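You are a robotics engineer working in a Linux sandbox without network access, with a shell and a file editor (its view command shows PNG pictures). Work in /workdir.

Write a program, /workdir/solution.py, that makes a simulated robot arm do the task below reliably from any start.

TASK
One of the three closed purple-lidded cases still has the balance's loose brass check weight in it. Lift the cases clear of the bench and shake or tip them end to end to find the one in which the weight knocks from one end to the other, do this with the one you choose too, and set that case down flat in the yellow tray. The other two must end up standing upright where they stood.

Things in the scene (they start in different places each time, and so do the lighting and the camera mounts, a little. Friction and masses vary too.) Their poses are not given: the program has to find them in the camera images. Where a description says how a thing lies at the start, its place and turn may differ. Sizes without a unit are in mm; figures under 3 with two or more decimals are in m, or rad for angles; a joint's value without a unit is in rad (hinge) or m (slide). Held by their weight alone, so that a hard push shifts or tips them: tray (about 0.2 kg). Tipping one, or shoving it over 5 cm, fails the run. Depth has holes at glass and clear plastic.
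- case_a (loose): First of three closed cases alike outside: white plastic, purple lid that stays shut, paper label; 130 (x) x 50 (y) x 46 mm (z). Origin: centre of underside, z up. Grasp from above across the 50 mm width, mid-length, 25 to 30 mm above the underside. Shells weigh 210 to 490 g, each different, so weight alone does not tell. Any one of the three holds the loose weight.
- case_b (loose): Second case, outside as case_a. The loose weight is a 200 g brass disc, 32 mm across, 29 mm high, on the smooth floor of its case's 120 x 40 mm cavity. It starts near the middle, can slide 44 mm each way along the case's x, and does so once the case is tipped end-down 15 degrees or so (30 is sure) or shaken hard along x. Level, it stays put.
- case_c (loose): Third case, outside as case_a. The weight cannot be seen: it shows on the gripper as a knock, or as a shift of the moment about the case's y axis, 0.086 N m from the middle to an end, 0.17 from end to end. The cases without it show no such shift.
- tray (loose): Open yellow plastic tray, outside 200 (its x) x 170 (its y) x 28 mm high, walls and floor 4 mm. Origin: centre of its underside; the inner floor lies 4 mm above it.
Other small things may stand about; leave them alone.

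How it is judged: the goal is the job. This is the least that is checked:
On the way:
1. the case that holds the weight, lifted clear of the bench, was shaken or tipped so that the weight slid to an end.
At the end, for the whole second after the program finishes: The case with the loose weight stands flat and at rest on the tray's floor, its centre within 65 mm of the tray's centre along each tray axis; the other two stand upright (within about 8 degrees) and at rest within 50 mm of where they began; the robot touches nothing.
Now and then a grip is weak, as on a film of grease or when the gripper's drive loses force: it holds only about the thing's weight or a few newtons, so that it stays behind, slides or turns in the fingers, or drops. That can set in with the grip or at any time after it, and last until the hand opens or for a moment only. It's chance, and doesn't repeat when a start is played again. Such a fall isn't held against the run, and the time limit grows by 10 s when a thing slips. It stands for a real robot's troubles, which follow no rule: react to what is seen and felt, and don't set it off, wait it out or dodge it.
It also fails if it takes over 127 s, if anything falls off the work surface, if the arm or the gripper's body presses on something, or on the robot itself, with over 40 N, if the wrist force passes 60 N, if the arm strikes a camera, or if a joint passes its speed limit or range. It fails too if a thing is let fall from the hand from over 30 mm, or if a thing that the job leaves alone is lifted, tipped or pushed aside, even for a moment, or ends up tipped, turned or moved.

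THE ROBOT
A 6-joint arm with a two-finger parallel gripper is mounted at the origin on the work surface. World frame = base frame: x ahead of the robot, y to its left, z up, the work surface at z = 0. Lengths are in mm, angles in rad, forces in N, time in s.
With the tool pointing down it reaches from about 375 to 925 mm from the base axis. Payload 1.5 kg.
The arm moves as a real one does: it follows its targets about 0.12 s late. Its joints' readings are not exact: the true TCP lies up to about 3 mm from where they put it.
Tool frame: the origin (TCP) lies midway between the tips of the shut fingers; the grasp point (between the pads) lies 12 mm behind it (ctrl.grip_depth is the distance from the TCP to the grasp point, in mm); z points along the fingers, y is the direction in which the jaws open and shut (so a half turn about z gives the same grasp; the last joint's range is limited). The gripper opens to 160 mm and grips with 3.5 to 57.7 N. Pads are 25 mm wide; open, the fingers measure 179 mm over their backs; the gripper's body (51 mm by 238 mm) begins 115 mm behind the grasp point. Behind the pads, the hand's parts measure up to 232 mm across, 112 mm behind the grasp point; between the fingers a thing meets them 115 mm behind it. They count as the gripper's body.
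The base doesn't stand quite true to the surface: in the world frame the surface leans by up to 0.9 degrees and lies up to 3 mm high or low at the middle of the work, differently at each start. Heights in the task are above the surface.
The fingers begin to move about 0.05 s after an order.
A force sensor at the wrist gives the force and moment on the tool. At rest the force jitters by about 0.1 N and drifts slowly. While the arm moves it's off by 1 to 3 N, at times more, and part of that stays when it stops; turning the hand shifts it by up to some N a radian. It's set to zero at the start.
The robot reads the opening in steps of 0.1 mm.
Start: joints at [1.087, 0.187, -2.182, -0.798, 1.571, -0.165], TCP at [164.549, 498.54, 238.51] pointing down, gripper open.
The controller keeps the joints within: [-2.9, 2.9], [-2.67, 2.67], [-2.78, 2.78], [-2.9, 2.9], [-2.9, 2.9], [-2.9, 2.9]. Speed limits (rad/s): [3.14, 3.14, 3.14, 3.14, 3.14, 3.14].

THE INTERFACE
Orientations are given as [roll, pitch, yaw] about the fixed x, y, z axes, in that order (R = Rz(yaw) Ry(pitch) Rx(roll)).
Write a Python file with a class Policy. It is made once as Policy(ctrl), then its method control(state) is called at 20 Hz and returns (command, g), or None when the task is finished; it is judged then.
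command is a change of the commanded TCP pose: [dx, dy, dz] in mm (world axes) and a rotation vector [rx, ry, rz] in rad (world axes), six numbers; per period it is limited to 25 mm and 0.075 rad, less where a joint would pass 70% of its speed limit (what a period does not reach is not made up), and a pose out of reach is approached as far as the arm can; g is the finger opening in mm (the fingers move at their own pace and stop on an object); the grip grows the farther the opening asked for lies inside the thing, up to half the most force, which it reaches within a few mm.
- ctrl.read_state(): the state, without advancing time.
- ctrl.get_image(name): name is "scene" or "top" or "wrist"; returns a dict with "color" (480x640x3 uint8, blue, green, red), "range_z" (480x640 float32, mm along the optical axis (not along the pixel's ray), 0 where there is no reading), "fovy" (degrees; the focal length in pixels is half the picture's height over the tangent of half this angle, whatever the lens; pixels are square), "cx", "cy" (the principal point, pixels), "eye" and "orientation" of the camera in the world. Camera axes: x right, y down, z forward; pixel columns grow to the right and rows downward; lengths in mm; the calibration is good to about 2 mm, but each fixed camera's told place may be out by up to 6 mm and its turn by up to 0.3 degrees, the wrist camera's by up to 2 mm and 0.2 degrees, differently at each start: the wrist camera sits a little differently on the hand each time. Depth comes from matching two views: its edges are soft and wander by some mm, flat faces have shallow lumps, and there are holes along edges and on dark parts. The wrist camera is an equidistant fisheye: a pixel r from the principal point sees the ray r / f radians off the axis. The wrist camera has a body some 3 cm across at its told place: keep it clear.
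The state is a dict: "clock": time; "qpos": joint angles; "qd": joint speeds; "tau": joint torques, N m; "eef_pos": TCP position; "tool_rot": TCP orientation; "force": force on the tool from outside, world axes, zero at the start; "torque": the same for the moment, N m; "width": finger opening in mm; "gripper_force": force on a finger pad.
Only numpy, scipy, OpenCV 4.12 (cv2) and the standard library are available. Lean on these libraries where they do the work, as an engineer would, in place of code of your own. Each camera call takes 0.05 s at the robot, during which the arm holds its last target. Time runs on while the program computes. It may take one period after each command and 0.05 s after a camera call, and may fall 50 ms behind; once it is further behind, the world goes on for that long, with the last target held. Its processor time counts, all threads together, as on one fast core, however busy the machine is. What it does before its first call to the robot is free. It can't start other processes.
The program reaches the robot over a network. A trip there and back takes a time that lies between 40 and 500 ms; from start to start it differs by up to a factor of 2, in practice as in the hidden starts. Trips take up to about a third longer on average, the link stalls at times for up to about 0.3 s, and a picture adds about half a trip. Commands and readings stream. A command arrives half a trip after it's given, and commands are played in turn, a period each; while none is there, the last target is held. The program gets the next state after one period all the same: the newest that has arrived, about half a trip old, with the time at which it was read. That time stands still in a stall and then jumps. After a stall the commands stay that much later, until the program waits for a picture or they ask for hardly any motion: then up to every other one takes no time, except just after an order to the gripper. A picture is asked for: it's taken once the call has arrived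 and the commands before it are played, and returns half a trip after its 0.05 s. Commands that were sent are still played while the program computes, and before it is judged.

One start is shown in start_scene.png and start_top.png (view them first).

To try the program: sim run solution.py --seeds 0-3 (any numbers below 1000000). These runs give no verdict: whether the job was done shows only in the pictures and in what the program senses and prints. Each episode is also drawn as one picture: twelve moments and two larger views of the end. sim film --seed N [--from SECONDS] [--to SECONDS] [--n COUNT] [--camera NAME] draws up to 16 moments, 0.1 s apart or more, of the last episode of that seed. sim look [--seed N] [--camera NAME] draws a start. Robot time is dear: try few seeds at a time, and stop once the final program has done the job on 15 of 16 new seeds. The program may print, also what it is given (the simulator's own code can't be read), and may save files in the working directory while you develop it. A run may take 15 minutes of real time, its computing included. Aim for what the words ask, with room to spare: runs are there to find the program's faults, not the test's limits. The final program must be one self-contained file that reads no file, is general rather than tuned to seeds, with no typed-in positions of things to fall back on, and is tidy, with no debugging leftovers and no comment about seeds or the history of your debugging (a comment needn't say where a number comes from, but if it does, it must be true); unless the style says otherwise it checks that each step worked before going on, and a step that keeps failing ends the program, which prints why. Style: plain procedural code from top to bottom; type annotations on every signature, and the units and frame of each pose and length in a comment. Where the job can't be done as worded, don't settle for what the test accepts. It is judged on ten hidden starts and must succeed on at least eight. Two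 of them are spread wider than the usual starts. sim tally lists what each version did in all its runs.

View /workdir/start_scene.png

View /workdir/start_top.png

```bash
cd /workdir; ls -la; sim --help; sim run --help; sim look --help; python3 -c "import numpy,scipy,cv2;print(numpy.__version__,scipy.__version__,cv2.__version__)"; nproc
```

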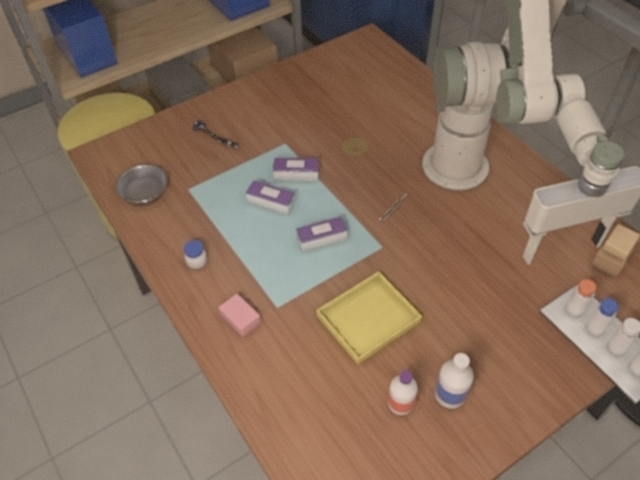

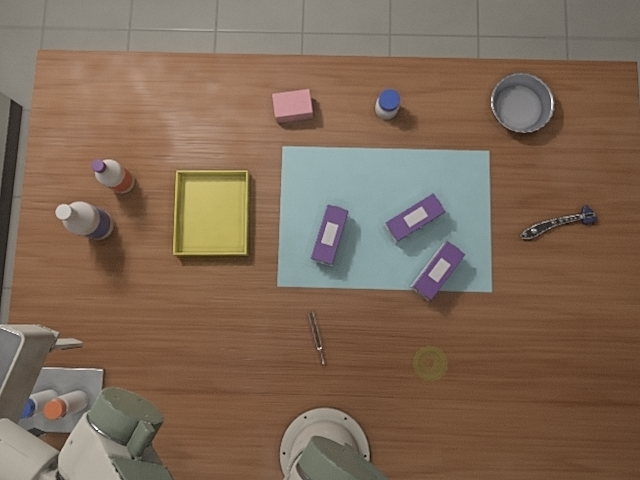

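```text
total 784
drwxr-xr-x  3 agent agent   4096 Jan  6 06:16 .
drwxr-xr-x 23 root  root    4096 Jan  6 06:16 ..
drwxr-xr-x  2 agent agent   4096 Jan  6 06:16 pics
-rw-r--r--  1 agent agent 396141 Jan  1  1970 start_scene.png
-rw-r--r--  1 agent agent 393163 Jan  1  1970 start_top.png
usage: sim [-h] {run,look,film,tally} ...

positional arguments:
  {run,look,film,tally}

options:
  -h, --help            show this help message and exit
usage: sim run [-h] [--seeds SEEDS] [--film] program

positional arguments:
  program

options:
  -h, --help     show this help message and exit
  --seeds SEEDS
  --film
usage: sim look [-h] [--seed SEED] [--camera CAMERA]

options:
  -h, --help       show this help message and exit
  --seed SEED
  --camera CAMERA
2.3.5 1.16.1 4.12.0
4
```

```bash
cd /workdir; for s in 1 2 3 4 5 6; do sim look --seed $s --camera top; done; sim look --seed 1 --camera wrist; ls pics; sim film --help
```

```text
picture: /workdir/pics/look_1.png
picture: /workdir/pics/look_2.png
picture: /workdir/pics/look_3.png
picture: /workdir/pics/look_4.png
picture: /workdir/pics/look_5.png
picture: /workdir/pics/look_6.png
picture: /workdir/pics/look_7.png
look_1.png
look_2.png
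look_3.png
look_4.png
look_5.png
look_6.png
look_7.png
usage: sim film [-h] [--seed SEED] [--from START] [--to STOP] [--n N]
                [--camera CAMERA]

options:
  -h, --help       show this help message and exit
  --seed SEED
  --from START
  --to STOP
  --n N
  --camera CAMERA
```

```bash
cd /workdir; for s in 7 8 9 10 11 12; do sim look --seed $s --camera top; done; python3 -c "
import cv2,numpy as np
im=[cv2.imread(f'pics/look_{i}.png') for i in [1,2,3,4,5,6,8,9,10,11,12,13]]
print(im[0].shape)
cv2.imwrite('m.png',np.vstack([np.hstack(im[i:i+3]) for i in (0,3,6,9)]))"
```

View /workdir/m.png

View /workdir/pics/look_7.png

```text
picture: /workdir/pics/look_8.png
picture: /workdir/pics/look_9.png
picture: /workdir/pics/look_10.png
picture: /workdir/pics/look_11.png
picture: /workdir/pics/look_12.png
picture: /workdir/pics/look_13.png
(480, 640, 3)
```

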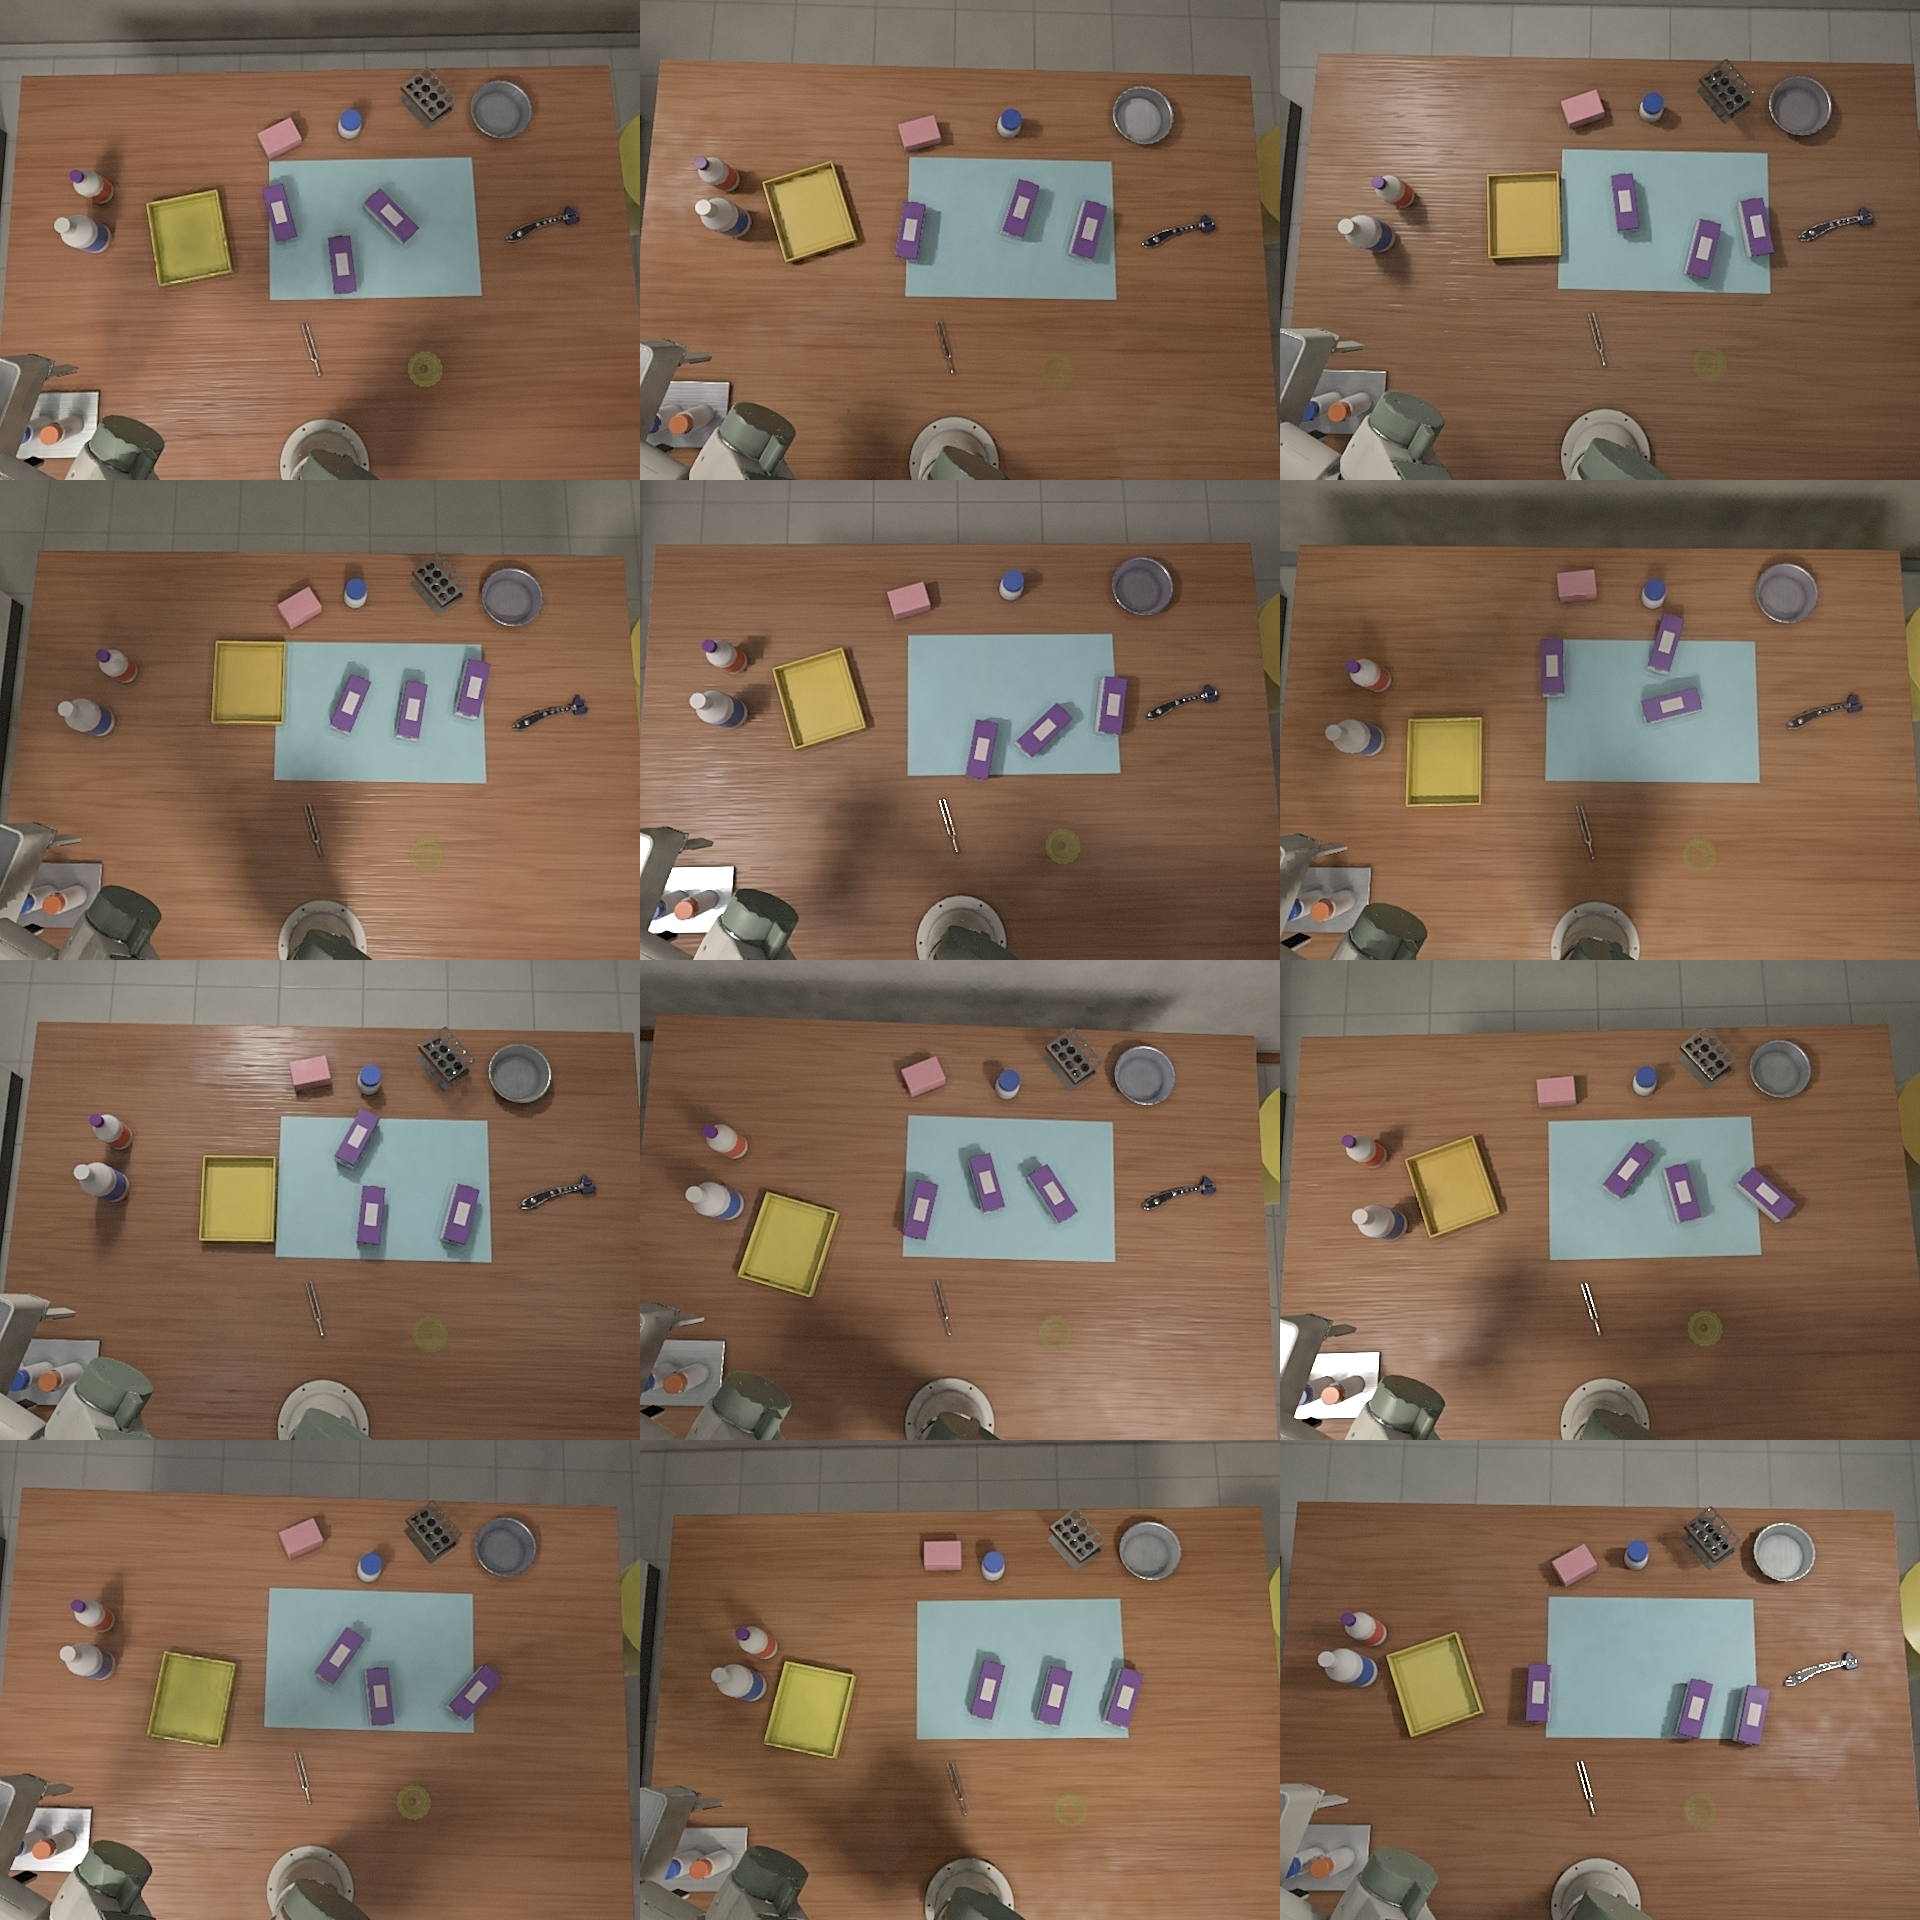

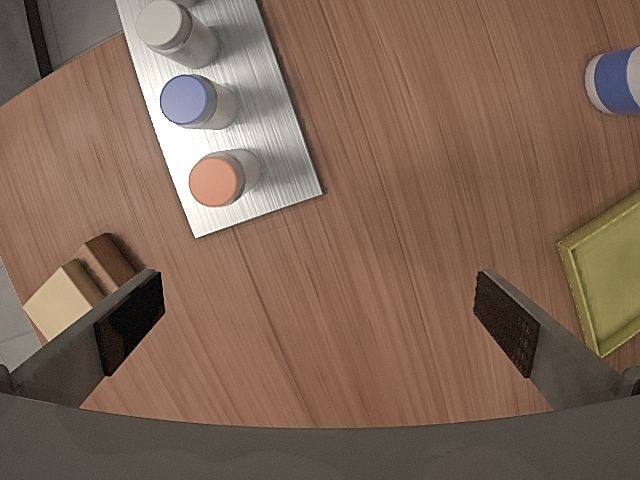

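```bash
cd /workdir; mkdir -p data; cat > probe.py <<'E'
import numpy as np, pickle, time
from scipy.spatial.transform import Rotation as Ro
class Policy:
    def __init__(s,c):
        s.c=c; s.g=s.run(); s.log=[]; s.im=[]
    def control(s,st):
        s.st=st; s.log.append(st)
        return next(s.g,None)
    def snap(s,n):
        t=s.c.read_state()['clock']; i=s.c.get_image(n); r=s.c.read_state(); s.im.append((n,i,r)); print(n,t,r['clock'],{k:v for k,v in i.items() if k not in('color','range_z')})
    def run(s):
        print(s.st, s.c.grip_depth, [a for a in dir(s.c) if a[0]!='_'])
        for n in('top','scene','wrist','top'): s.snap(n)
        p=np.array(s.st['eef_pos']);R=Ro.from_euler('xyz',s.st['tool_rot'])
        for tp,e in [([300,400,280],None),([560,-120,250],[np.pi,0,np.pi]),([560,-120,170],[np.pi,0,np.pi]),([560,280,200],[np.pi,0,np.pi])]:
            Rt=R if e is None else Ro.from_euler('xyz',e)
            if e is not None and (Rt*R.inv()).magnitude()>1.7: Rt=Ro.from_euler('z',np.pi)*Rt
            d=np.array(tp)-p; w=(Rt*R.inv()).as_rotvec(); n=40
            u=np.diff((1-np.cos(np.linspace(0,np.pi,n+1)))/2)
            for k in u: yield np.r_[d*k,w*k],80
            for k in range(15): yield np.zeros(6),80
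            p=np.array(tp);R=Rt
            print(s.st); s.snap('wrist')
        s.snap('top')
        pickle.dump((s.log,s.im),open(f'data/probe_{int(time.time()*1000)%10**8}.pkl','wb'))
E
sim run probe.py --seeds 0-0; ls data
```

```text
seed 0: ran (17.13 s, 0.09 s of it while the program computed)
  peaks (forces smoothed over 0.04 s; joint_speed as a share of its limit): {'wrist_N': 2.79, 'joint_speed': 0.31}
  printed:
    {'clock': 0.0, 'qpos': array([ 1.08679958,  0.18706582, -2.18963897, -0.7919012 ,  1.57087855,
           -0.16520444]), 'qd': array([ 0.00032542,  0.00012449, -0.00156317,  0.00065332, -0.00102544,
            0.00013994]), 'tau': array([-1.48112603e-01, -3.49332148e+01,  1.95733342e+01, -4.98326651e+00,
           -1.65013033e-02,  1.53812845e-03]), 'eef_pos': array([161.8246276 , 493.40271911, 233.73519735]), 'tool_rot': array([-3.13920785,  0.01380302,  1.2520199 ]), 'force': array([0., 0., 0.]), 'torque': array([-7.85358480e-05, -1.10502447e-03,  6.68440795e-04]), 'gripper_force': 0.0, 'width': 160.00799999999998} 11.5 ['MotionError', 'get_image', 'grip_depth', 'read_state']
    top 0.0 0.3417 {'fovy': 51.22501042608622, 'cx': 315.88525329993433, 'cy': 240.13372340270897, 'eye': array([ 331.45209772,   -3.94552333, 1166.86938761]), 'orientation': array([-2.99061418,  0.00646739, -1.57811541])}
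    scene 0.3417 0.9167 {'fovy': 40.98695690124953, 'cx': 324.1517850255489, 'cy': 239.0595744810177, 'eye': array([1083.07681268,  923.71467434, 1432.69204644]), 'orientation': array([-2.48421774, -0.01267582,  2.57202727])}
    wrist 0.9167 1.45 {'fovy': 58.50106367176783, 'cx': 326.18041704669446, 'cy': 240.31869068480307, 'eye': array([188.81153954, 564.07515935, 429.4602296 ]), 'orientation': array([ 2.89279548,  0.00396311, -0.31917429])}
    top 1.45 1.9167 {'fovy': 51.22501042608622, 'cx': 315.88525329993433, 'cy': 240.13372340270897, 'eye': array([ 331.45209772,   -3.94552333, 1166.86938761]), 'orientation': array([-2.99061418,  0.00646739, -1.57811541])}
    {'clock': 4.675, 'qpos': array([ 0.75794327,  0.05718108, -2.15384457, -0.63983824,  1.57074704,
           -0.49450617]), 'qd': array([-0.00024977,  0.00014827,  0.00056087,  0.00048519, -0.00040569,
           -0.00032866]), 'tau': array([ -3.21961972, -29.19520039,  24.00168322,  -4.65929634,
             0.07671216,  -0.14461113]), 'eef_pos': array([302.48078476, 405.16350285, 284.6031978 ]), 'tool_rot': array([-3.14145043e+00,  3.67623452e-04,  1.25244948e+00]), 'force': array([-0.39501314,  0.11432919, -0.46749803]), 'torque': array([-0.0222725 ,  0.02028356, -0.0069399 ]), 'gripper_force': 0.0, 'width': 80.00399999999999}
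    wrist 4.675 5.2333 {'fovy': 58.50106367176783, 'cx': 326.18041704669446, 'cy': 240.31869068480307, 'eye': array([328.41197276, 473.42644895, 481.49682211]), 'orientation': array([ 2.90651039e+00,  1.52622284e-03, -3.19039382e-01])}
    {'clock': 8.0, 'qpos': array([-0.35305112,  0.25323113, -2.03436353, -0.73082305,  1.57353658,
           -0.35346044]), 'qd': array([-0.00124245,  0.00137364,  0.00513593,  0.0004534 , -0.00119639,
           -0.0003263 ]), 'tau': array([ -0.71019648, -32.55645918,  22.79141707,  -4.72130791,
             0.04143022,   0.13694325]), 'eef_pos': array([ 562.525799  , -114.47689896,  254.98405551]), 'tool_rot': array([ 3.13930857e+00, -1.41061890e-02,  4.44643849e-04]), 'force': array([ 9.03483215e-01, -9.96466771e-01, -2.24362236e-05]), 'torque': array([-0.04199838, -0.00731575, -0.00643187]), 'gripper_force': 0.0, 'width': 80.00399999999999}
    wrist 8.0 8.5167 {'fovy': 58.50106367176783, 'cx': 326.18041704669446, 'cy': 240.31869068480307, 'eye': array([ 632.8804969 , -117.08382907,  452.56121612]), 'orientation': array([ 2.92051419e+00, -6.09200528e-04, -1.57068910e+00])}
    {'clock': 11.2083, 'qpos': array([-0.35346673,  0.41760232, -2.12976266, -0.99086908,  1.57335449,
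           -0.35345247]), 'qd': array([-0.00019652, -0.00090045,  0.00022528, -0.00019104, -0.000243  ,
           -0.00093861]), 'tau': array([ -3.36413853, -37.71872622,  15.1100825 ,  -5.9155989 ,
            -0.1955696 ,   0.13739976]), 'eef_pos': array([ 562.89638182, -114.91839155,  175.01164742]), 'tool_rot': array([ 3.13904240e+00, -1.43018489e-02,  2.22616903e-05]), 'force': array([ 0.77615869, -0.91037591, -0.29069523]), 'torque': array([-0.03286345,  0.00672328,  0.00770377]), 'gripper_force': 0.0, 'width': 80.00399999999999}
    wrist 11.2083 11.7917 {'fovy': 58.50106367176783, 'cx': 326.18041704669446, 'cy': 240.31869068480307, 'eye': array([ 632.87789598, -117.41294142,  372.50053388]), 'orientation': array([ 2.92039044e+00, -8.13764038e-04, -1.57115129e+00])}
    {'clock': 14.525, 'qpos': array([ 0.33393438,  0.45163827, -1.92329332, -0.81617928,  1.56370652,
            0.33473131]), 'qd': array([ 2.13962885e-03,  2.98734670e-04,  3.45146243e-03, -6.03056731e-06,
            2.05629238e-03, -1.71573579e-05]), 'tau': array([  2.29495456, -42.3203186 ,  21.52120145,  -4.65778319,
            -0.07794957,   0.13524728]), 'eef_pos': array([562.76644133, 284.55149939, 204.70045899]), 'tool_rot': array([ 3.13885317e+00, -1.37046358e-02, -8.20856100e-04]), 'force': array([ 0.76716485, -1.23267927,  0.16606017]), 'torque': array([-0.05697753,  0.00894285, -0.01479782]), 'gripper_force': 0.0, 'width': 80.00399999999999}
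    wrist 14.525 15.1 {'fovy': 58.50106367176783, 'cx': 326.18041704669446, 'cy': 240.31869068480307, 'eye': array([632.94028203, 282.3933709 , 402.46629891]), 'orientation': array([ 2.92039353e+00, -1.08548126e-03, -1.57145371e+00])}
    top 15.1 15.5333 {'fovy': 51.22501042608622, 'cx': 315.88525329993433, 'cy': 240.13372340270897, 'eye': array([ 331.45209772,   -3.94552333, 1166.86938761]), 'orientation': array([-2.99061418,  0.00646739, -1.57811541])}
seed 0 drawn, picture: /workdir/pics/film_1_0.png
1 run
probe_16313957.pkl
```

```bash
cd /workdir; cat > a.py <<'E'
import pickle,glob,numpy as np,cv2
np.set_printoptions(precision=3,suppress=True,linewidth=200)
log,im=pickle.load(open(glob.glob('data/probe*')[0],'rb'))
for s in log[:70]: print(round(s['clock'],3),s['eef_pos'],s['tool_rot'],s['force'],s['torque'],round(s['width'],1))
for n,i,r in im: print(n,r['clock'],r['eef_pos'],r['tool_rot'])
rows=[]
for k in (0,5,6,7):
    n,i,r=im[k]; d=i['range_z']; lo,hi=np.percentile(d[d>0],[15,97]) if k else (1050,1250)
    c=cv2.applyColorMap(np.clip((d-lo)/(hi-lo)*255,0,255).astype('u1'),cv2.COLORMAP_TURBO); c[d==0]=0
    rows.append(np.hstack([i['color'],c]))
cv2.imwrite('m.png',np.vstack(rows))
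E
python3 a.py
```

View /workdir/m.png

```text
0.0 [161.825 493.403 233.735] [-3.139  0.014  1.252] [0. 0. 0.] [-0.    -0.001  0.001] 160.0
1.967 [161.811 493.393 233.789] [-3.139  0.014  1.252] [ 0.028 -0.212 -0.088] [ 0.    -0.     0.012] 160.0
2.058 [161.81  493.392 233.786] [-3.139  0.014  1.252] [ 0.017 -0.084 -0.108] [-0.012  0.012  0.007] 160.0
2.075 [161.808 493.39  233.785] [-3.139  0.014  1.252] [ 0.121 -0.191 -0.198] [-0.013 -0.001 -0.007] 160.0
2.117 [161.808 493.392 233.786] [-3.139  0.014  1.252] [-0.041 -0.127 -0.102] [ 0.006 -0.004 -0.007] 160.0
2.167 [161.809 493.39  233.783] [-3.139  0.014  1.252] [-0.091 -0.193 -0.143] [ 0.    -0.    -0.003] 160.0
2.217 [161.808 493.392 233.787] [-3.139  0.014  1.252] [-0.029 -0.153 -0.163] [-0.011 -0.002  0.01 ] 160.0
2.267 [161.811 493.39  233.786] [-3.139  0.014  1.252] [-0.022 -0.271 -0.051] [-0.014 -0.009  0.009] 160.0
2.342 [161.808 493.39  233.789] [-3.139  0.014  1.252] [ 0.113 -0.095 -0.182] [ 0.005 -0.007  0.005] 156.6
2.408 [161.852 493.359 233.926] [-3.139  0.013  1.253] [-0.212 -0.117 -0.508] [-0.008  0.023  0.006] 145.9
2.458 [162.322 493.512 234.375] [-3.139  0.013  1.253] [-0.007 -0.31  -0.544] [-0.029 -0.008 -0.005] 136.3
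2.508 [162.99  494.187 235.249] [-3.14   0.01   1.253] [-0.748 -0.058 -0.718] [-0.008  0.038 -0.012] 126.3
2.558 [164.268 494.623 236.383] [-3.14   0.008  1.253] [-0.398  0.278  0.021] [0.017 0.018 0.012] 116.3
2.567 [164.539 494.649 236.58 ] [-3.14   0.008  1.253] [-0.246  0.133 -0.057] [0.015 0.028 0.   ] 114.6
2.617 [166.385 494.56  237.777] [-3.14   0.005  1.253] [-0.339  0.303 -0.371] [ 0.013  0.042 -0.018] 104.5
2.692 [169.867 493.604 239.676] [-3.141  0.002  1.253] [-0.655  0.251 -0.288] [ 0.004  0.048 -0.003] 89.3
2.742 [172.536 492.304 240.848] [-3.141  0.001  1.253] [-0.38   0.541 -0.748] [0.    0.041 0.001] 83.3
2.808 [176.645 490.138 242.551] [-3.141  0.     1.252] [-0.38   0.11  -0.514] [-0.006  0.044 -0.019] 80.8
2.858 [180.193 488.323 244.067] [-3.142 -0.001  1.252] [-0.489  0.187  0.064] [-0.008  0.025 -0.007] 80.2
2.892 [182.661 486.853 245.018] [ 3.142 -0.001  1.252] [-0.266 -0.147  0.235] [ 0.009  0.026 -0.   ] 80.1
2.942 [186.44  484.22  246.238] [ 3.142 -0.001  1.252] [ 0.215  0.594 -0.104] [-0.004  0.03   0.003] 80.0
3.008 [191.852 480.262 247.853] [-3.142 -0.     1.252] [-1.032 -0.414 -0.202] [-0.009  0.029  0.01 ] 80.0
3.058 [196.26  477.183 249.255] [-3.142 -0.     1.252] [0.016 0.168 0.036] [-0.011  0.014  0.01 ] 80.0
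3.067 [197.021 476.664 249.509] [-3.142 -0.     1.252] [-0.233  0.361 -0.186] [-0.021  0.018  0.003] 80.0
3.117 [201.724 473.483 251.074] [ 3.142 -0.     1.252] [-0.079  0.124 -0.51 ] [-0.022  0.039 -0.004] 80.0
3.2 [209.985 467.926 253.858] [ 3.142 -0.     1.252] [-0.59  -0.13  -0.243] [-0.004  0.035  0.011] 80.0
3.25 [215.115 464.418 255.553] [ 3.141 -0.     1.252] [-0.128  0.004  0.191] [-0.001  0.014 -0.007] 80.0
3.267 [216.836 463.201 256.099] [ 3.142 -0.     1.252] [-0.095  0.152  0.372] [-0.012  0.021 -0.009] 80.0
3.317 [221.981 459.422 257.644] [-3.142  0.     1.252] [ 0.106 -0.563 -0.117] [-0.004  0.029  0.007] 80.0
3.383 [228.836 454.188 259.571] [-3.141  0.001  1.252] [-0.332 -0.05  -0.607] [-0.031  0.012 -0.005] 80.0
3.433 [234.157 450.462 261.254] [-3.141  0.002  1.252] [-0.498  0.064 -0.077] [-0.034  0.029 -0.015] 80.0
3.492 [240.62  446.424 263.598] [-3.141  0.001  1.252] [-0.272  0.516 -0.479] [-0.016  0.034 -0.016] 80.0
3.542 [246.125 443.025 265.633] [-3.142  0.     1.252] [ 0.105 -0.054 -0.854] [-0.028  0.007  0.002] 80.0
3.592 [251.488 439.572 267.529] [3.142 0.    1.252] [-0.235  0.411 -0.217] [0.006 0.012 0.021] 80.0
3.642 [256.675 436.124 269.297] [3.142 0.    1.252] [-0.483 -0.081 -0.896] [-0.015  0.003 -0.001] 80.0
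3.65 [257.522 435.552 269.579] [3.142 0.    1.252] [-0.475  0.176 -0.433] [-0.003  0.003  0.002] 80.0
3.692 [261.701 432.742 270.978] [3.142 0.    1.252] [-0.229 -0.281 -0.189] [-0.021  0.019 -0.011] 80.0
3.742 [266.554 429.482 272.601] [3.142 0.    1.252] [-0.424 -0.198 -0.21 ] [-0.016  0.022  0.01 ] 80.0
3.85 [276.348 422.924 275.899] [3.141 0.    1.252] [ 0.125 -0.187  0.104] [-0.023  0.018  0.013] 80.0
3.858 [277.051 422.454 276.136] [3.141 0.    1.252] [-0.018 -0.098 -0.081] [-0.024  0.026  0.003] 80.0
3.908 [281.122 419.721 277.501] [3.141 0.    1.252] [ 0.359  0.193 -0.447] [-0.017  0.012 -0.002] 80.0
3.992 [287.23  415.605 279.545] [3.141 0.    1.252] [-0.14   0.507  0.296] [-0.019  0.023  0.011] 80.0
4.042 [290.457 413.426 280.624] [3.141 0.    1.252] [-0.002  0.036  0.129] [-0.024  0.005 -0.   ] 80.0
4.05 [290.962 413.084 280.794] [3.141 0.    1.252] [ 0.05   0.006 -0.2  ] [-0.028 -0.007  0.004] 80.0
4.092 [293.337 411.482 281.587] [3.141 0.    1.252] [ 0.1   -0.014 -0.09 ] [-0.029  0.    -0.005] 80.0
4.142 [295.843 409.787 282.423] [3.141 0.    1.252] [-0.033 -0.534 -0.273] [-0.034  0.004  0.001] 80.0
4.258 [300.184 406.856 283.881] [3.141 0.    1.252] [ 0.478 -0.499  0.018] [-0.029 -0.011 -0.003] 80.0
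4.308 [301.364 406.052 284.275] [3.141 0.    1.252] [ 0.196 -0.104 -0.617] [-0.034 -0.018 -0.003] 80.0
4.342 [301.921 405.676 284.464] [3.141 0.    1.252] [-0.203 -0.18  -0.478] [-0.024  0.004 -0.002] 80.0
4.358 [302.13  405.534 284.534] [3.141 0.    1.252] [-0.101 -0.106 -0.568] [-0.036 -0.02  -0.003] 80.0
4.408 [302.485 405.283 284.652] [3.141 0.    1.252] [-0.199  0.097 -0.325] [-0.029 -0.001  0.013] 80.0
4.508 [302.487 405.168 284.606] [-3.141  0.     1.252] [-0.317 -0.084 -0.426] [-0.02   0.033  0.001] 80.0
4.55 [302.473 405.16  284.59 ] [-3.141  0.     1.252] [-0.284  0.129 -0.237] [-0.013  0.028 -0.005] 80.0
4.6 [302.497 405.165 284.612] [-3.141  0.     1.252] [-0.211  0.117 -0.316] [-0.017  0.019 -0.002] 80.0
4.642 [302.488 405.173 284.614] [-3.141  0.     1.252] [-0.225 -0.049 -0.236] [-0.014  0.028 -0.012] 80.0
4.675 [302.481 405.164 284.603] [-3.141  0.     1.252] [-0.395  0.114 -0.467] [-0.022  0.02  -0.007] 80.0
5.283 [302.736 405.118 284.79 ] [3.142 0.    1.252] [-0.275  0.03  -0.367] [-0.028  0.009 -0.019] 80.0
5.333 [302.739 405.121 284.795] [3.142 0.    1.252] [-0.393 -0.023 -0.198] [-0.022  0.021  0.009] 80.0
5.392 [302.739 405.121 284.793] [3.142 0.    1.252] [-0.432  0.033 -0.286] [-0.031  0.031  0.001] 80.0
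5.433 [302.738 405.117 284.789] [3.142 0.    1.252] [-0.37   0.146 -0.431] [-0.018  0.021 -0.002] 80.0
5.45 [302.738 405.119 284.79 ] [3.142 0.    1.252] [-0.385  0.092 -0.274] [-0.018  0.026 -0.005] 80.0
5.5 [302.741 405.122 284.796] [3.142 0.    1.252] [-0.48   0.012 -0.497] [-0.007  0.016 -0.009] 80.0
5.6 [302.739 405.119 284.793] [3.142 0.    1.252] [-0.481 -0.188 -0.417] [-0.016  0.017  0.002] 80.0
5.65 [302.748 405.103 284.803] [-3.141 -0.     1.252] [-0.689  0.326 -0.242] [ 0.     0.043 -0.005] 80.0
5.7 [303.122 404.763 284.975] [-3.141 -0.     1.251] [-0.826  0.576 -0.505] [ 0.03   0.049 -0.003] 80.0
5.733 [303.824 404.034 285.236] [-3.142 -0.001  1.249] [-0.139  0.82   0.745] [0.078 0.037 0.002] 80.0
5.783 [305.23  401.475 285.268] [ 3.142 -0.001  1.242] [-0.33   0.629  0.543] [ 0.084  0.032 -0.005] 80.0
5.85 [307.925 395.298 284.559] [-3.141 -0.001  1.228] [-0.477  0.983 -0.332] [0.062 0.05  0.001] 80.0
5.9 [310.924 388.806 283.98 ] [-3.141 -0.001  1.212] [-0.835  0.079  0.506] [ 0.073  0.074 -0.011] 80.0
5.95 [314.768 380.885 283.451] [-3.141 -0.001  1.194] [0.298 0.935 0.319] [0.063 0.056 0.01 ] 80.0
top 0.3417 [161.802 493.391 233.785] [-3.139  0.014  1.252]
scene 0.9167 [161.809 493.392 233.786] [-3.139  0.014  1.252]
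wrist 1.45 [161.809 493.39  233.784] [-3.139  0.014  1.252]
top 1.9167 [161.809 493.39  233.785] [-3.139  0.014  1.252]
wrist 5.2333 [302.737 405.122 284.794] [3.142 0.    1.252]
wrist 8.5167 [ 562.786 -114.526  254.786] [ 3.139 -0.014  0.   ]
wrist 11.7917 [ 562.729 -114.863  174.775] [ 3.139 -0.014  0.   ]
wrist 15.1 [562.741 285.076 204.764] [ 3.139 -0.014 -0.   ]
top 15.5333 [562.729 285.137 204.772] [ 3.139 -0.014 -0.   ]
```

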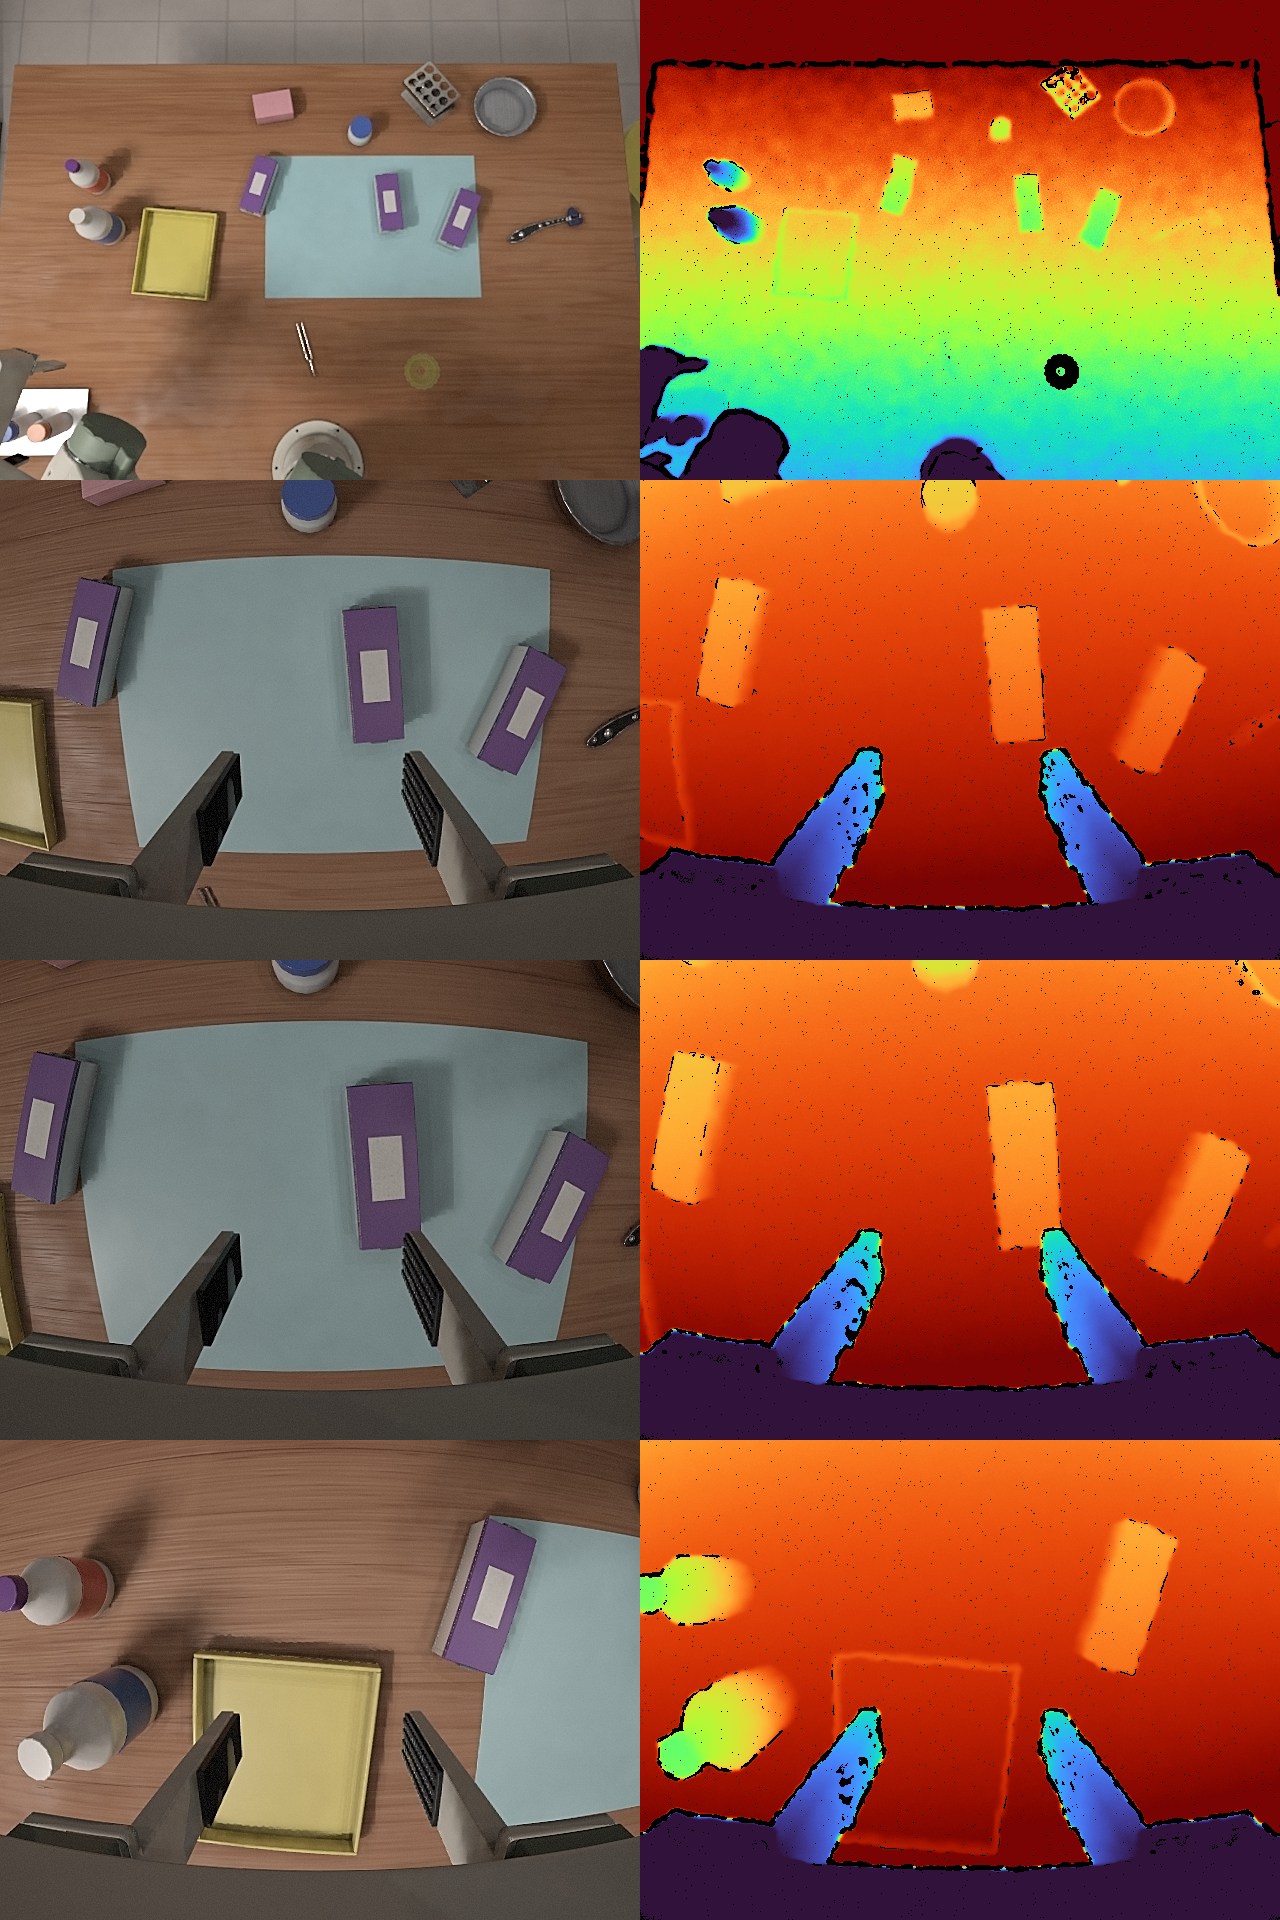

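```bash
cd /workdir; cat > a.py <<'E'
import pickle,glob,numpy as np,cv2
from scipy.spatial.transform import Rotation as Ro
from scipy.optimize import least_squares
np.set_printoptions(precision=3,suppress=True,linewidth=200)
log,im=pickle.load(open(glob.glob('data/probe*')[0],'rb'))
def fk(q,p):
    d1,a2,a3,d4,d5,d6,e=p
    R=Ro.from_euler('z',q[0]);x=np.array([0,0,d1])
    R=R*Ro.from_euler('y',q[1]);x=x+R.apply([0,0,a2])
    R=R*Ro.from_euler('y',-q[2]);x=x+R.apply([e,d4,a3])
    R=R*Ro.from_euler('y',q[3]);x=x+R.apply([0,0,d5])
    R=R*Ro.from_euler('z',np.pi/2-q[4]) if S>0 else R*Ro.from_euler('z',q[4]-np.pi/2)
    return x+R.apply([d6,0,0]),R.apply([1,0,0])
for S in(1,-1):
    r=least_squares(lambda p:np.concatenate([fk(s['qpos'],p)[0]-s['eef_pos'] for s in log[::3]]),[200,400,400,87,100,300,0.]);print(S,r.x,np.abs(r.fun).max())
    print(fk(log[-1]['qpos'],r.x)[1],Ro.from_euler('xyz',log[-1]['tool_rot']).apply([0,0,1]))
def cloud(n,i):
    f=240/np.tan(np.radians(i['fovy'])/2);v,u=np.mgrid[:480,:640];x=(u-i['cx'])/f;y=(v-i['cy'])/f
    if n=='wrist':
        r=np.hypot(x,y)+1e-9;k=np.tan(r)/r;x=x*k;y=y*k
    d=np.dstack([x,y,np.ones_like(x)])@Ro.from_euler('xyz',i['orientation']).as_matrix().T
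    return i['eye']+d*i['range_z'][...,None]
for k in(0,5,6,7):
    n,i,r=im[k];P=cloud(n,i);ok=i['range_z']>0
    m=ok&(abs(P[...,2])<12)&(P[...,0]>300)
    A=np.c_[P[m][:,:2]-[550,0],np.ones(m.sum())];c=least_squares(lambda c:A[::20]@c-P[m][::20,2],[0,0,0],loss='cauchy').x;print(n,c*[1000,1000,1],np.std(A@c-P[m][:,2]))
    H=P[...,2]-(P[...,:2]-[550,0])@c[:2]-c[2]
    hsv=cv2.cvtColor(i['color'],cv2.COLOR_BGR2HSV);pm=cv2.inRange(hsv,(122,70,30),(155,255,255))
    N,L,st,_=cv2.connectedComponentsWithStats(pm)
    for j in range(1,N):
        if st[j,4]>50:
            mm=(L==j)&ok; print('  ',st[j,4],np.percentile(hsv[mm],[5,50,95],axis=0).T.ravel(),np.percentile(H[mm],[5,50,95]),cv2.minAreaRect(P[mm&(H>41)][:,:2].astype('f4')) if (mm&(H>41)).any() else 0)
    if k in(0,7):
        pm=cv2.inRange(hsv,(20,90,50),(40,255,255));N,L,st,_=cv2.connectedComponentsWithStats(pm)
        for j in range(1,N):
          if st[j,4]>1000:
            mm=(L==j)&ok; print(' Y ',st[j,4],np.percentile(hsv[mm],[5,50,95],axis=0).T.ravel(),np.percentile(H[mm],[5,50,95,99]),cv2.minAreaRect(P[mm][:,:2].astype('f4')))
    if k==0:
        N,L,st,_=cv2.connectedComponentsWithStats((ok&(H>15)).astype('u1'))
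        for j in range(1,N):
            if st[j,4]>50: print('   obj',np.median(P[L==j],0),H[L==j].max())
cv2.imwrite('m.png',np.hstack([cv2.resize(im[6][1]['color'][80:340,320:640],None,fx=3,fy=3),cv2.resize(im[7][1]['color'][60:320,420:560],None,fx=3,fy=3)]))
E
python3 a.py
```

View /workdir/m.png

```text
1 [269.628 423.183 333.969  86.495 207.098 207.085   1.061] 3.5094909970649724
[ 0.009  0.011 -1.   ] [ 0.014 -0.003 -1.   ]
-1 [339.56 420.47 333.94  86.33 206.47 275.17   0.  ] 5.115907697472721e-13
[ 0.014 -0.003 -1.   ] [ 0.014 -0.003 -1.   ]
top [-0.659  9.561  1.621] 3.2038425225279163
   835 [136. 140. 146.  76.  95. 103. 108. 134. 143.] [30.614 43.325 48.628] ((634.0740966796875, 133.93789672851562), (47.38124084472656, 125.40718078613281), 72.61873626708984)
   118 [140.  142.  152.   92.9 117.  128.1  61.  125.  135.1] [112.839 133.707 141.283] ((656.2700805664062, 527.7005615234375), (45.650848388671875, 20.191606521606445), 53.97291946411133)
   857 [135. 139. 141.  76.  94. 102. 108. 128. 135.] [29.971 44.316 50.862] ((590.8992919921875, -165.56146240234375), (125.59819030761719, 46.731449127197266), 5.483510971069336)
   867 [135. 139. 142.  74.  92. 102. 106. 125. 134.] [34.139 44.589 48.755] ((551.9547119140625, -328.88006591796875), (47.73611831665039, 126.33446502685547), 65.94334411621094)
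 Y  1144 [ 21.    24.    25.   106.85 139.   144.15  82.85 123.   128.  ] [-288.549 -206.54  -186.697 -164.087] ((812.5038452148438, -954.1735229492188), (194.81533813476562, 434.65966796875), 73.69481658935547)
 Y  6730 [ 22.  25.  25. 109. 128. 177. 108. 201. 207.] [ 0.149  5.533 16.946 20.38 ] ((480.8806457519531, 329.880615234375), (183.2247314453125, 208.47254943847656), 84.84546661376953)
   obj [ 855.358 -273.695   45.345] 76.42226620668244
   obj [ 848.948 -474.805   19.411] 33.973407071545566
   obj [826.266 103.369  40.049] 47.31342872587954
   obj [ 761.601 -103.833   49.068] 66.35247465569142
   obj [630.915 133.652  45.583] 54.64991034705727
   obj [645.351 507.462  86.251] 142.97888539210797
   obj [ 587.978 -163.738   44.175] 55.94724807452966
   obj [ 550.054 -327.115   42.452] 53.33099294111755
   obj [529.515 470.697 110.31 ] 173.96946168781886
   obj [495.322 410.514  23.616] 26.686287482126172
   obj [470.858 247.269  22.174] 22.938061903498475
   obj [188.439 529.913 180.087] 446.97334687726567
   obj [174.568 259.75  552.241] 577.1673407362292
   obj [ 78.679  -0.123 247.094] 398.0848321754817
   obj [ 46.026 644.827  35.059] 64.40663233490406
   obj [ 91.582 521.098 257.271] 317.0479784132437
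   obj [143.057 378.67  518.52 ] 525.0861647462292
wrist [-1.843 15.429  2.662] 1.7898824512485711
   2547 [134. 142. 144.  70.  81.  91.  51.  98. 105.] [41.701 45.07  46.591] ((627.8291015625, 136.13746643066406), (52.64826965332031, 125.69381713867188), 71.59095764160156)
   4658 [141. 141. 142.  72.  81.  89.  88.  97. 102.] [43.049 45.218 46.69 ] ((585.6826782226562, -163.72402954101562), (129.0304412841797, 48.43478012084961), 4.81253719329834)
   3851 [137. 141. 144.  75.  87.  95.  70.  91.  98.] [39.736 45.092 46.605] ((549.13330078125, -326.7710876464844), (52.82994079589844, 130.6945343017578), 66.07645416259766)
wrist [-2.317 15.301  2.727] 1.4678488567014012
   3414 [133. 141. 144.  71.  82.  94.  49.  93. 100.] [41.039 44.979 46.385] ((627.0704345703125, 135.3635711669922), (52.321075439453125, 128.1429443359375), 73.27521514892578)
   6887 [141. 141. 142.  72.  82.  90.  83.  92.  98.] [43.09  45.111 46.484] ((585.388427734375, -164.2776336669922), (129.0258331298828, 48.58424758911133), 4.919985771179199)
   5321 [136. 141. 144.  78.  92. 101.  61.  84.  92.] [39.985 45.006 46.382] ((549.2395629882812, -327.212890625), (54.421485900878906, 130.60430908203125), 66.76898956298828)
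wrist [-4.768 13.734  0.038] 1.6001656928290768
   5315 [141. 141. 145.  71.  80.  93.  88. 115. 132.] [42.221 45.168 46.558] ((628.174560546875, 137.1233673095703), (51.65140914916992, 129.11477661132812), 72.44891357421875)
   574 [141.   142.   154.    82.   100.   135.55  47.   114.   121.  ] [130.266 139.197 140.663] ((641.3211669921875, 527.802978515625), (45.72291946411133, 26.36831283569336), 89.65458679199219)
 Y  26943 [ 22.  23.  24.  92. 104. 145.  95. 192. 197.] [ 2.27   3.768 22.734 25.368] ((467.0091247558594, 325.796875), (176.45689392089844, 203.63272094726562), 85.16827392578125)
```

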